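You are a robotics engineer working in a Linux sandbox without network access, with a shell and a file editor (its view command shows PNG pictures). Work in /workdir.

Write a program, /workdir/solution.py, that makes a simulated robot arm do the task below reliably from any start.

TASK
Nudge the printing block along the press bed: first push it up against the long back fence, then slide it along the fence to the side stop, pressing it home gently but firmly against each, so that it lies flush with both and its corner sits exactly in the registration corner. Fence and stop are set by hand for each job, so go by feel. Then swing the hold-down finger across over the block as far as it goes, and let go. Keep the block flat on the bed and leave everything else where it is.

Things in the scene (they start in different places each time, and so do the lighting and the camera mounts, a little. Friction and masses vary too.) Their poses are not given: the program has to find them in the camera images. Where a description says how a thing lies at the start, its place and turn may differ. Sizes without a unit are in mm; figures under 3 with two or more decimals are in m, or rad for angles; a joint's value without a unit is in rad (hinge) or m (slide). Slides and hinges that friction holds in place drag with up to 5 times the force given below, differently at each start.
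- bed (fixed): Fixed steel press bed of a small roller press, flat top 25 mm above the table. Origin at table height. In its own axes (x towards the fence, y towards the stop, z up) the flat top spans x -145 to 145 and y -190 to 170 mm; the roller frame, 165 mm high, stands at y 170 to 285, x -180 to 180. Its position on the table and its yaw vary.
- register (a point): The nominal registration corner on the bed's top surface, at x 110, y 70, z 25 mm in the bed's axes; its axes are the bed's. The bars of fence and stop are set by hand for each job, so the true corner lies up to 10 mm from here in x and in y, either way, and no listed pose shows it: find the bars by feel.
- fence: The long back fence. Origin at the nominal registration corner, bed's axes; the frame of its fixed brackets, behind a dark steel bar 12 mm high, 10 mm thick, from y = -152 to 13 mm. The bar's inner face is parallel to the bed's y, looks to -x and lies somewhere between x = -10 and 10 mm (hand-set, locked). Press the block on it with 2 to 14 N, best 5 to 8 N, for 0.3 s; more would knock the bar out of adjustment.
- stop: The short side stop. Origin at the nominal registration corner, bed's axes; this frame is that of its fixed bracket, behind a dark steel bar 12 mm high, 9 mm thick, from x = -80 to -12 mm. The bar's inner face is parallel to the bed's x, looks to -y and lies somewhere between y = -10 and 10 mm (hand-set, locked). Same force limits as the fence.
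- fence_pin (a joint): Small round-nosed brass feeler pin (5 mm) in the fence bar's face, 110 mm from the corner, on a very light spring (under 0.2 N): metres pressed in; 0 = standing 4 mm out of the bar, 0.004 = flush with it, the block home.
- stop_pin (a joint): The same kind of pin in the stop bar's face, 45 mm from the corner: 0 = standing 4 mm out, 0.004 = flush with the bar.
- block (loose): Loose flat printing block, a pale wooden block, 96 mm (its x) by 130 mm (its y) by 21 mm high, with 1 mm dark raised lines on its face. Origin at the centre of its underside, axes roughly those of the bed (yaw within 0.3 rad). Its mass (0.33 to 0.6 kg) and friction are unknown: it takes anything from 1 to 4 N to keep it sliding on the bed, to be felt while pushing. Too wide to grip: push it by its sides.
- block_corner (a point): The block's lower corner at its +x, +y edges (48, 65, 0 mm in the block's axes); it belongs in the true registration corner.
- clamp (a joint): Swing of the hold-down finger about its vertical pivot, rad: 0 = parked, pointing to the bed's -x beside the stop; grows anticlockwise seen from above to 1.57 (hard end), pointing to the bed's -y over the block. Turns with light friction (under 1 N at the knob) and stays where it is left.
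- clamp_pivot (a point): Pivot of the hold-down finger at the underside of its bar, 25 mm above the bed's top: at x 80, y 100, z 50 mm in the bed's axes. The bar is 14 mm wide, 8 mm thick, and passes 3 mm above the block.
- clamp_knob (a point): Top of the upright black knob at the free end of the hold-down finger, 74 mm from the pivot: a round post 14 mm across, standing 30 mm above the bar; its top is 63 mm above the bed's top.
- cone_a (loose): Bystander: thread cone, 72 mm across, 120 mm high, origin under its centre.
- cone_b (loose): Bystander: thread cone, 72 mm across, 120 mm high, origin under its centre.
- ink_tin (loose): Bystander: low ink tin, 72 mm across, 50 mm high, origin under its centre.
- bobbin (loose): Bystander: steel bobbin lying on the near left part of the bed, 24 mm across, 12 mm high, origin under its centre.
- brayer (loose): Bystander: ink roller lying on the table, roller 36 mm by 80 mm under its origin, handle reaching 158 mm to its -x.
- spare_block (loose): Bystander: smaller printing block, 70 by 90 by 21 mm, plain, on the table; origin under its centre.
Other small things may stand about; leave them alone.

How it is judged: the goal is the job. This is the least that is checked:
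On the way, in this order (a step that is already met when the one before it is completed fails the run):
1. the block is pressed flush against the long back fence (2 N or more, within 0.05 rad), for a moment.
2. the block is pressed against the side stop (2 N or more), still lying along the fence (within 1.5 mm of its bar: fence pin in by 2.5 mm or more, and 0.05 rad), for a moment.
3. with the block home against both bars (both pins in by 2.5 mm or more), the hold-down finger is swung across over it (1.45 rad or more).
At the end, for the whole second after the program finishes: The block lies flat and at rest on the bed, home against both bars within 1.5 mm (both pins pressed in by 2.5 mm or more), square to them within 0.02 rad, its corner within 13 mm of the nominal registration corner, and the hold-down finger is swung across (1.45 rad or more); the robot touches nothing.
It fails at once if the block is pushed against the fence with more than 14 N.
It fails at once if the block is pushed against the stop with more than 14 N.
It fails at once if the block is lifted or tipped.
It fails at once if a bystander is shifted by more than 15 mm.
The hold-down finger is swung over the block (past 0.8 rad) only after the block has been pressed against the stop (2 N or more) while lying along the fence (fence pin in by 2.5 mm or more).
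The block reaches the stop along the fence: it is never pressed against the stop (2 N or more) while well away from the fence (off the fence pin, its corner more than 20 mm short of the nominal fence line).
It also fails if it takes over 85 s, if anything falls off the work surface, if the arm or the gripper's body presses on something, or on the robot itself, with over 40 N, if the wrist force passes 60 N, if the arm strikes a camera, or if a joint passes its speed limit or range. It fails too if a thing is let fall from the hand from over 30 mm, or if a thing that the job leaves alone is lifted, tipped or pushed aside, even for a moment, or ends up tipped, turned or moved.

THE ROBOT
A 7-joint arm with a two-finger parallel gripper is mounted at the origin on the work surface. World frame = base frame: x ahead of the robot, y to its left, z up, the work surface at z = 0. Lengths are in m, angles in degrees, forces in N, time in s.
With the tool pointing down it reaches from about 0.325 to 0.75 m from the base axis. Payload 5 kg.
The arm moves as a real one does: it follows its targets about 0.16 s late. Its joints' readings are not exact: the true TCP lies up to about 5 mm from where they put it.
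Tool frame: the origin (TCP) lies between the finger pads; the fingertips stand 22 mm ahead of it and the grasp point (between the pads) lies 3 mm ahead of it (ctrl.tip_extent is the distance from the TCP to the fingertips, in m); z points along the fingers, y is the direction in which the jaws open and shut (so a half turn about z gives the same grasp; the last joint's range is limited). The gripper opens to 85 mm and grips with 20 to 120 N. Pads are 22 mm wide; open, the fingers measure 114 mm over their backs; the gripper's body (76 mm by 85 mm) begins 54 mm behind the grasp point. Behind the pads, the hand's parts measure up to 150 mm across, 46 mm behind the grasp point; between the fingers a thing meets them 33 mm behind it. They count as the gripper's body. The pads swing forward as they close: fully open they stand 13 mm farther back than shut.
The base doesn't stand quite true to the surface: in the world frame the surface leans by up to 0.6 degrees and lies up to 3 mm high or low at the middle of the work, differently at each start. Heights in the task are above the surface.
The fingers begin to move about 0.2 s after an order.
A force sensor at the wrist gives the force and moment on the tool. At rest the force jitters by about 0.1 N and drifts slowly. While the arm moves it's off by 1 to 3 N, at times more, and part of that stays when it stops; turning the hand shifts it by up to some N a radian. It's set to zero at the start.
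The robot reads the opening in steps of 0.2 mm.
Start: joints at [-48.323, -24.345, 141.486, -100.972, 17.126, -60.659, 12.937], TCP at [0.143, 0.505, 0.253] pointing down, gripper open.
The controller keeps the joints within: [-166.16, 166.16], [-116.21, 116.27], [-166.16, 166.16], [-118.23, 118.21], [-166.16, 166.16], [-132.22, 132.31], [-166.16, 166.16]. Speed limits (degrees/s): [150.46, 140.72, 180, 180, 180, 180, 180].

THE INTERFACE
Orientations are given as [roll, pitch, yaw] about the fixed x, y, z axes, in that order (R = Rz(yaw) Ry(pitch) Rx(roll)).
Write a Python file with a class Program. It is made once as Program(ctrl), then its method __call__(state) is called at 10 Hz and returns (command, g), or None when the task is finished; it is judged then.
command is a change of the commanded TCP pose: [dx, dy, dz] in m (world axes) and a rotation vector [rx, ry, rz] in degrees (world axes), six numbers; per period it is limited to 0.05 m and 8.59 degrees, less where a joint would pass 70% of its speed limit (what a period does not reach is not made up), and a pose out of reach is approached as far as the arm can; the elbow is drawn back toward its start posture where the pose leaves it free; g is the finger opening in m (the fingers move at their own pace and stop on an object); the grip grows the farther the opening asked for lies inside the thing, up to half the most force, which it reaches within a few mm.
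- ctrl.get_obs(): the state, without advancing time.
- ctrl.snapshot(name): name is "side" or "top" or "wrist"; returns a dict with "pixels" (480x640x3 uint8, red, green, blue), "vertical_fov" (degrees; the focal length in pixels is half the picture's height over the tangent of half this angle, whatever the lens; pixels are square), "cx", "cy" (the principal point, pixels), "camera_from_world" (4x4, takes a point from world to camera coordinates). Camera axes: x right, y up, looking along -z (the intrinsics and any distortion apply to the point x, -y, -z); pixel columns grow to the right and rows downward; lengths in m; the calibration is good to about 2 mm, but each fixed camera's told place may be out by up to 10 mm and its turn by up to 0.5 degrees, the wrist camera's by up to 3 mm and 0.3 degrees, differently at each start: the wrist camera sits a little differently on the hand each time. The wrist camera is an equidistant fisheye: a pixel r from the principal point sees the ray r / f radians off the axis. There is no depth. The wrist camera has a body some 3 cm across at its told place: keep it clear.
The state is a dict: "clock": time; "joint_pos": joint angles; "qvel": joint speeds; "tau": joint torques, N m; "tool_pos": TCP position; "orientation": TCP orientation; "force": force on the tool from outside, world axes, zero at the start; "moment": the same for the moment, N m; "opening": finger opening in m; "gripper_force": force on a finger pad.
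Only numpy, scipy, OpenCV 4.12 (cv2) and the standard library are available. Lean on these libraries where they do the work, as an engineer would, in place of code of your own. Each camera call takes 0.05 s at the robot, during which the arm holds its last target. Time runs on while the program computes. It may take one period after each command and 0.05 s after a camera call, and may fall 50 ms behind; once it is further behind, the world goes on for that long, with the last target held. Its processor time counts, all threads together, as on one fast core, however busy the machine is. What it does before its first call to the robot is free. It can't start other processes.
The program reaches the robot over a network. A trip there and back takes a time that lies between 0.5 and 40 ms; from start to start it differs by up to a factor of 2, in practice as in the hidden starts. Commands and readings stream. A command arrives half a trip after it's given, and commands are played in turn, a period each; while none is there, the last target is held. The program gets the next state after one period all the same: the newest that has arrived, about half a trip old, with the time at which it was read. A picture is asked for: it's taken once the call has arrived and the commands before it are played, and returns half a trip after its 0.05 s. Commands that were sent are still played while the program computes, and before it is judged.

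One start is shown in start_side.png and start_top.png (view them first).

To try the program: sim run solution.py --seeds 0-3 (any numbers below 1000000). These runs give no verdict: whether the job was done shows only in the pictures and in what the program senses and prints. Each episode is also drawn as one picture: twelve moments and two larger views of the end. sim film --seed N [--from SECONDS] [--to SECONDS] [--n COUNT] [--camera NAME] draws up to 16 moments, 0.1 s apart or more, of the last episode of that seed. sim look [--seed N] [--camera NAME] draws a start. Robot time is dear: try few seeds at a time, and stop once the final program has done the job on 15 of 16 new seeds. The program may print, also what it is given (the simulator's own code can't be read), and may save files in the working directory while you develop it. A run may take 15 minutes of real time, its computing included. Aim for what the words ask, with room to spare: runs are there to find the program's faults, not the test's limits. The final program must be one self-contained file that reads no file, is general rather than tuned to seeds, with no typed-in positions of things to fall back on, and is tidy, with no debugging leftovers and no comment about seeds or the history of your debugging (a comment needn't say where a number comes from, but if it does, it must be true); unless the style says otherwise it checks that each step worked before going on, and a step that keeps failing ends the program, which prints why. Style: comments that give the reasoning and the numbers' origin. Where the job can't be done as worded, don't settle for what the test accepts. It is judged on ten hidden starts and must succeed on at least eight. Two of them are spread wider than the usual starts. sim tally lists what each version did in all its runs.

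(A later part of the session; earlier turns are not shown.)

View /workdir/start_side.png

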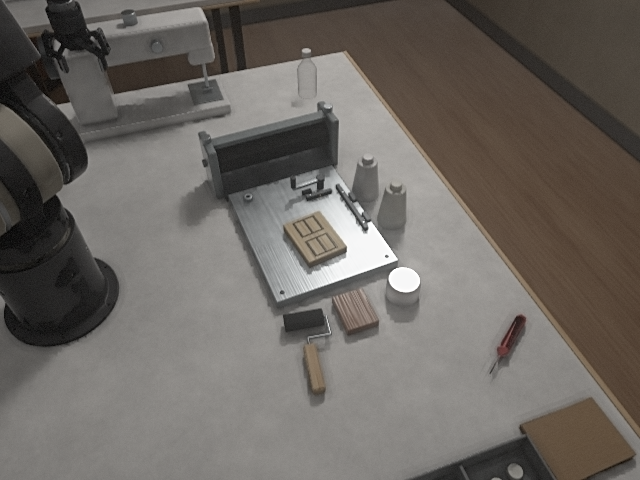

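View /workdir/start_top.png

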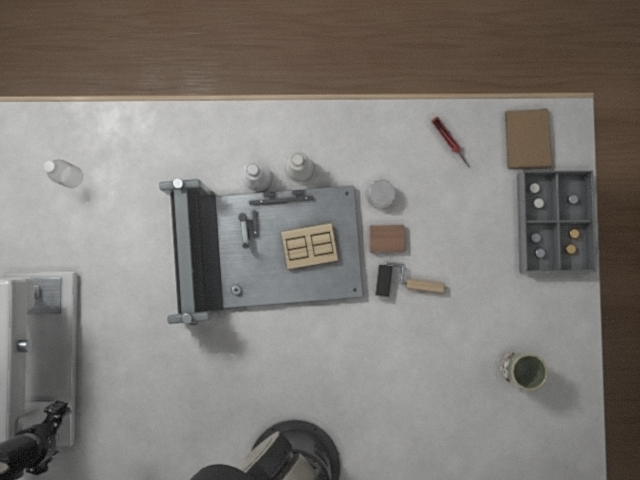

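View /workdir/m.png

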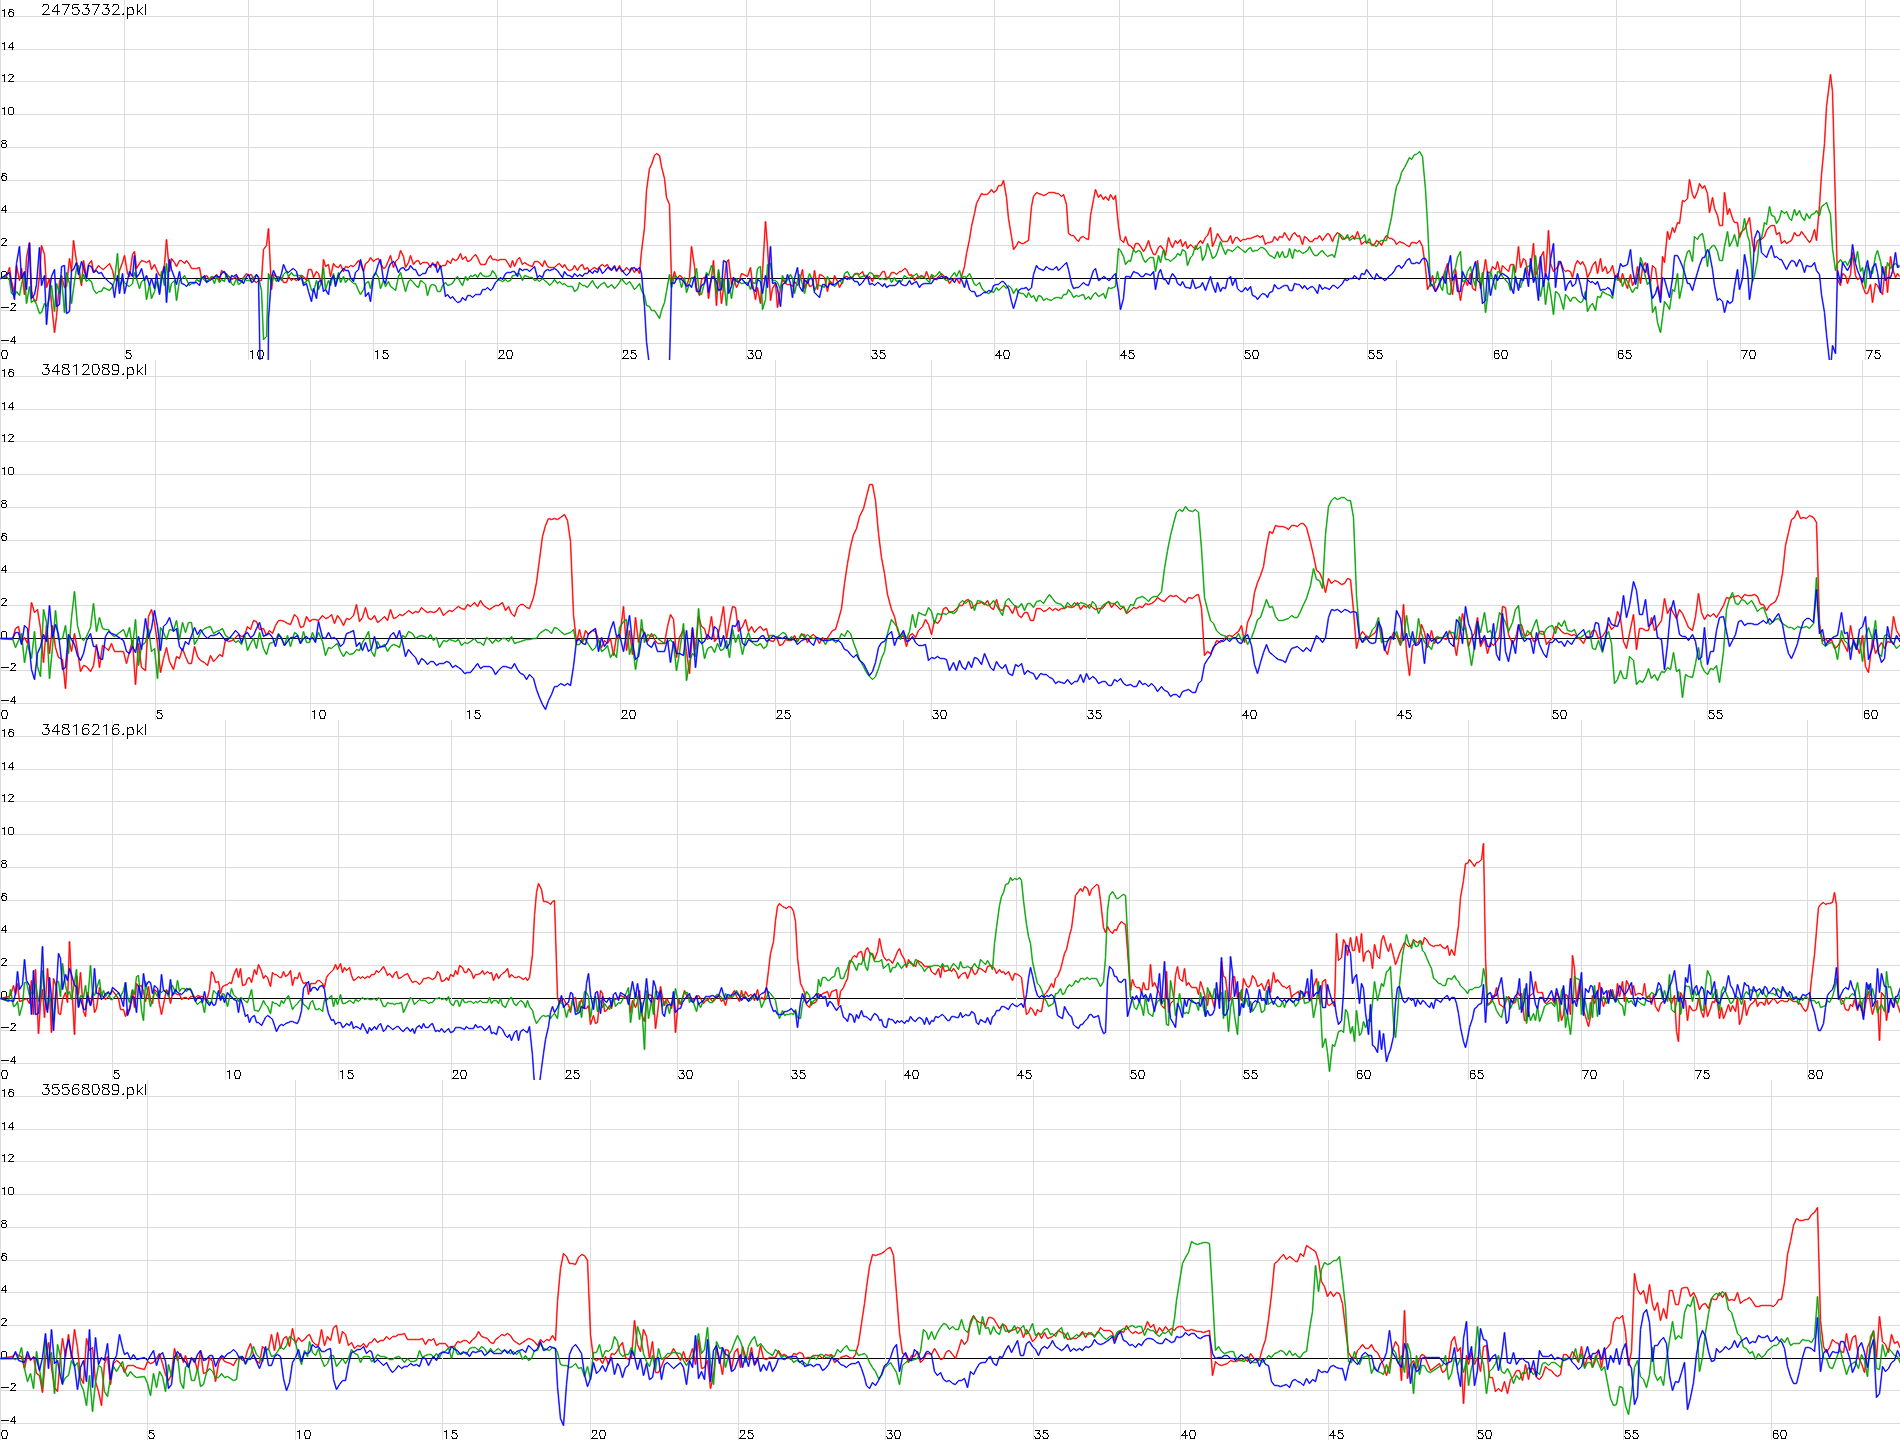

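```bash
cd /workdir; mkdir -p old; mv d/r_1799218588334816216.pkl d/r_1799218588335568089.pkl old/; python3 pl.py 1 38 44.6; mv old/* d/
```

View /workdir/pics/film_19_5.png

```text
38.0 [ 33.21 -31.83  20.06] [ 24.15 -38.52  19.42] [ 0.03  0.36 -0.16] [ 2.46  7.85 -3.62]
38.1 [ 33.21 -31.82  20.06] [ 24.19 -38.5   19.43] [-0.01  0.35 -0.18] [ 2.33  7.75 -3.27]
38.2 [ 33.21 -31.83  20.06] [ 24.2  -38.47  19.42] [-0.02  0.32 -0.17] [ 2.21  8.05 -3.17]
38.3 [ 33.21 -31.82  20.06] [ 24.15 -38.47  19.41] [ 0.03  0.33 -0.15] [ 2.51  7.83 -3.13]
38.4 [ 32.95 -32.09  20.06] [ 24.17 -38.48  19.43] [-0.26  0.07 -0.17] [ 2.45  7.72 -3.3 ]
38.5 [ 32.31 -32.72  20.06] [ 24.16 -38.5   19.41] [-0.88 -0.55 -0.12] [ 2.61  7.89 -3.34]
38.6 [ 31.68 -33.36  20.06] [ 24.18 -38.46  19.44] [-1.54 -1.22 -0.12] [ 2.65  7.69 -2.77]
38.7 [ 31.41 -33.62  20.06] [ 24.15 -38.53  19.43] [-1.78 -1.42 -0.1 ] [ 1.84  5.46 -2.56]
38.8 [ 31.41 -33.62  20.06] [ 23.85 -38.74  19.45] [-1.47 -1.21 -0.12] [-1.08  2.46 -1.62]
38.9 [ 31.41 -33.62  20.06] [ 23.15 -38.97  19.46] [-0.77 -0.98 -0.13] [-0.84  1.77 -1.29]
39.0 [ 31.41 -33.62  20.06] [ 22.84 -39.05  19.48] [-0.47 -0.9  -0.15] [-0.95  1.07 -1.08]
39.1 [ 31.41 -33.62  20.06] [ 22.66 -39.21  19.47] [-0.28 -0.74 -0.15] [-0.6   0.89 -0.5 ]
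39.2 [ 31.41 -33.62  20.06] [ 22.6  -39.25  19.49] [-0.22 -0.69 -0.16] [-0.15  0.47 -0.41]
39.3 [ 31.41 -33.62  20.06] [ 22.56 -39.32  19.5 ] [-0.18 -0.63 -0.17] [-0.29  0.21 -0.13]
39.4 [ 31.41 -33.62  20.06] [ 22.55 -39.3   19.5 ] [-0.18 -0.65 -0.17] [-0.1   0.16 -0.18]
39.5 [ 31.65 -33.62  20.06] [ 22.57 -39.33  19.51] [ 0.05 -0.62 -0.18] [ 0.09  0.08 -0.03]
39.6 [ 31.89 -33.62  20.06] [ 22.56 -39.31  19.52] [ 0.3  -0.64 -0.2 ] [ 0.15 -0.08 -0.18]
39.7 [ 32.13 -33.62  20.06] [ 22.54 -39.34  19.5 ] [ 0.56 -0.6  -0.19] [ 0.1   0.04 -0.02]
39.8 [ 32.37 -33.62  20.06] [ 22.53 -39.37  19.5 ] [ 0.81 -0.58 -0.21] [ 0.27 -0.03  0.01]
39.9 [ 32.61 -33.62  20.06] [ 22.65 -39.35  19.49] [ 0.92 -0.59 -0.2 ] [ 0.43  0.28 -0.28]
40.0 [ 32.85 -33.62  20.06] [ 23.03 -39.48  19.45] [ 0.79 -0.47 -0.17] [ 0.8  -0.12 -0.31]
40.1 [ 33.09 -33.62  20.06] [ 23.46 -39.77  19.46] [ 0.6  -0.17 -0.19] [-0.24  0.16  0.07]
40.2 [ 33.33 -33.62  20.06] [ 23.78 -40.02  19.45] [ 0.52  0.08 -0.18] [ 0.93 -0.41  0.25]
40.3 [ 33.56 -33.62  20.06] [ 24.03 -40.17  19.42] [ 0.5   0.22 -0.16] [ 1.48  0.04 -0.42]
40.4 [ 33.73 -33.62  20.09] [ 24.09 -40.12  19.31] [ 0.61  0.17 -0.04] [ 2.8   0.53 -1.6 ]
40.5 [ 33.88 -33.63  20.13] [ 24.26 -40.12  19.28] [0.59 0.17 0.03] [ 3.41  1.13 -2.14]
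40.6 [ 34.01 -33.64  20.15] [ 24.46 -40.1   19.32] [0.52 0.14 0.01] [ 3.81  1.25 -1.49]
40.7 [ 34.11 -33.67  20.15] [ 24.5  -40.11  19.36] [ 0.58  0.12 -0.03] [ 4.41  1.81 -0.87]
40.8 [ 34.16 -33.73  20.15] [ 24.55 -40.08  19.39] [ 0.58  0.03 -0.06] [ 5.61  2.39 -0.41]
40.9 [ 34.18 -33.77  20.15] [ 24.6  -40.09  19.38] [ 0.56  0.01 -0.06] [ 6.49  1.85 -0.85]
41.0 [ 34.2  -33.81  20.15] [ 24.62 -40.13  19.37] [ 0.56  0.   -0.05] [ 6.41  1.95 -1.03]
41.1 [ 34.2  -33.82  20.15] [ 24.63 -40.15  19.36] [ 0.54  0.01 -0.03] [ 6.9  1.3 -1.2]
41.2 [ 34.2  -33.82  20.16] [ 24.66 -40.17  19.35] [ 0.51  0.03 -0.01] [ 6.85  1.08 -1.32]
41.3 [ 34.21 -33.82  20.17] [ 24.65 -40.17  19.35] [0.53 0.02 0.  ] [ 6.8   1.08 -1.38]
41.4 [ 34.21 -33.83  20.19] [ 24.66 -40.19  19.35] [0.53 0.04 0.01] [ 6.76  1.13 -1.5 ]
41.5 [ 34.14 -33.6   20.19] [ 24.64 -40.17  19.35] [0.48 0.25 0.01] [ 6.67  1.19 -0.97]
41.6 [ 34.06 -33.38  20.19] [ 24.69 -40.17  19.38] [ 0.35  0.47 -0.01] [ 6.92  1.36 -0.6 ]
41.7 [ 33.99 -33.15  20.19] [ 24.66 -40.19  19.38] [ 0.3   0.71 -0.01] [ 6.88  1.27 -0.57]
41.8 [ 33.91 -32.92  20.19] [ 24.65 -40.15  19.39] [ 0.22  0.91 -0.02] [ 6.83  1.25 -0.49]
41.9 [ 33.82 -32.7   20.19] [ 24.63 -40.11  19.36] [0.17 1.08 0.01] [ 7.    1.62 -0.69]
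42.0 [ 33.74 -32.5   20.19] [ 24.62 -40.1   19.36] [0.09 1.28 0.01] [ 7.01  2.03 -0.84]
42.1 [ 33.67 -32.31  20.19] [ 24.61 -40.01  19.37] [0.03 1.37 0.  ] [ 6.75  2.43 -0.56]
42.2 [ 33.63 -32.16  20.19] [ 24.55 -39.81  19.36] [0.05 1.33 0.01] [ 5.85  3.22 -0.81]
42.3 [ 33.63 -32.05  20.19] [ 24.47 -39.62  19.36] [0.13 1.24 0.01] [ 5.03  4.25 -0.3 ]
42.4 [ 33.63 -31.92  20.19] [ 24.44 -39.45  19.37] [ 0.16  1.21 -0.  ] [4.15 3.6  0.14]
42.5 [ 33.63 -31.78  20.19] [ 24.38 -39.33  19.37] [ 0.22  1.23 -0.  ] [ 3.99  3.51 -0.  ]
42.6 [ 33.63 -31.61  20.19] [ 24.4  -39.02  19.36] [0.2  1.09 0.01] [ 3.61  3.03 -0.25]
42.7 [ 33.64 -31.59  20.19] [ 24.31 -38.65  19.37] [ 0.29  0.73 -0.01] [2.81 6.35 0.02]
42.8 [ 33.64 -31.64  20.15] [ 24.34 -38.54  19.4 ] [ 0.26  0.57 -0.08] [3.64 8.06 1.28]
42.9 [ 33.64 -31.71  20.09] [ 24.35 -38.53  19.42] [ 0.26  0.5  -0.15] [3.37 8.4  1.78]
43.0 [ 33.64 -31.78  20.03] [ 24.36 -38.52  19.43] [ 0.24  0.42 -0.22] [3.52 8.6  1.68]
43.1 [ 33.64 -31.85  19.97] [ 24.36 -38.53  19.43] [ 0.25  0.35 -0.28] [3.45 8.49 1.75]
43.2 [ 33.64 -31.93  19.92] [ 24.36 -38.53  19.44] [ 0.25  0.28 -0.34] [3.29 8.63 1.57]
43.3 [ 33.64 -31.93  19.92] [ 24.33 -38.53  19.41] [ 0.03  0.11 -0.31] [3.36 8.6  1.76]
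43.4 [ 33.64 -31.93  19.92] [ 24.33 -38.51  19.43] [-0.65 -0.39 -0.3 ] [3.67 8.44 1.67]
43.5 [ 33.64 -31.93  19.92] [ 24.35 -38.52  19.42] [-1.65 -1.08 -0.25] [3.58 8.39 1.57]
43.6 [ 33.64 -31.93  19.92] [ 24.28 -38.55  19.43] [-2.68 -1.81 -0.21] [1.71 7.37 1.62]
43.7 [ 33.64 -31.93  19.92] [ 23.79 -38.78  19.47] [-3.18 -2.27 -0.22] [-0.62  2.61  1.56]
43.8 [ 33.64 -31.93  19.92] [ 22.61 -39.3   19.53] [-2.69 -2.22 -0.25] [0.1  0.3  0.07]
43.9 [ 33.64 -31.93  19.92] [ 21.5  -39.85  19.55] [-1.82 -1.85 -0.26] [ 0.41 -0.26 -0.28]
44.0 [ 28.72 -35.37  19.92] [ 20.73 -40.4   19.49] [-1.04 -1.3   1.52] [ 0.18 -0.06  0.08]
44.1 [ 28.72 -35.37  19.92] [ 20.17 -40.85  19.51] [-0.48 -0.84  6.34] [ 0.05  0.12 -0.27]
44.2 [ 28.72 -35.37  19.92] [ 19.57 -41.81  20.22] [ 0.11  0.12 12.63] [ 0.24  0.54 -0.33]
44.3 [ 28.72 -35.37  19.92] [ 19.24 -42.59  23.31] [ 0.44  0.9  17.3 ] [ 0.33  0.7  -0.27]
44.4 [ 28.72 -35.37  19.92] [ 19.42 -42.4   29.46] [ 0.27  0.7  18.14] [0.97 1.27 1.04]
44.5 [ 28.72 -35.37  19.92] [ 19.91 -41.37  37.49] [-0.23 -0.33 14.96] [ 0.31 -0.28  0.58]
```

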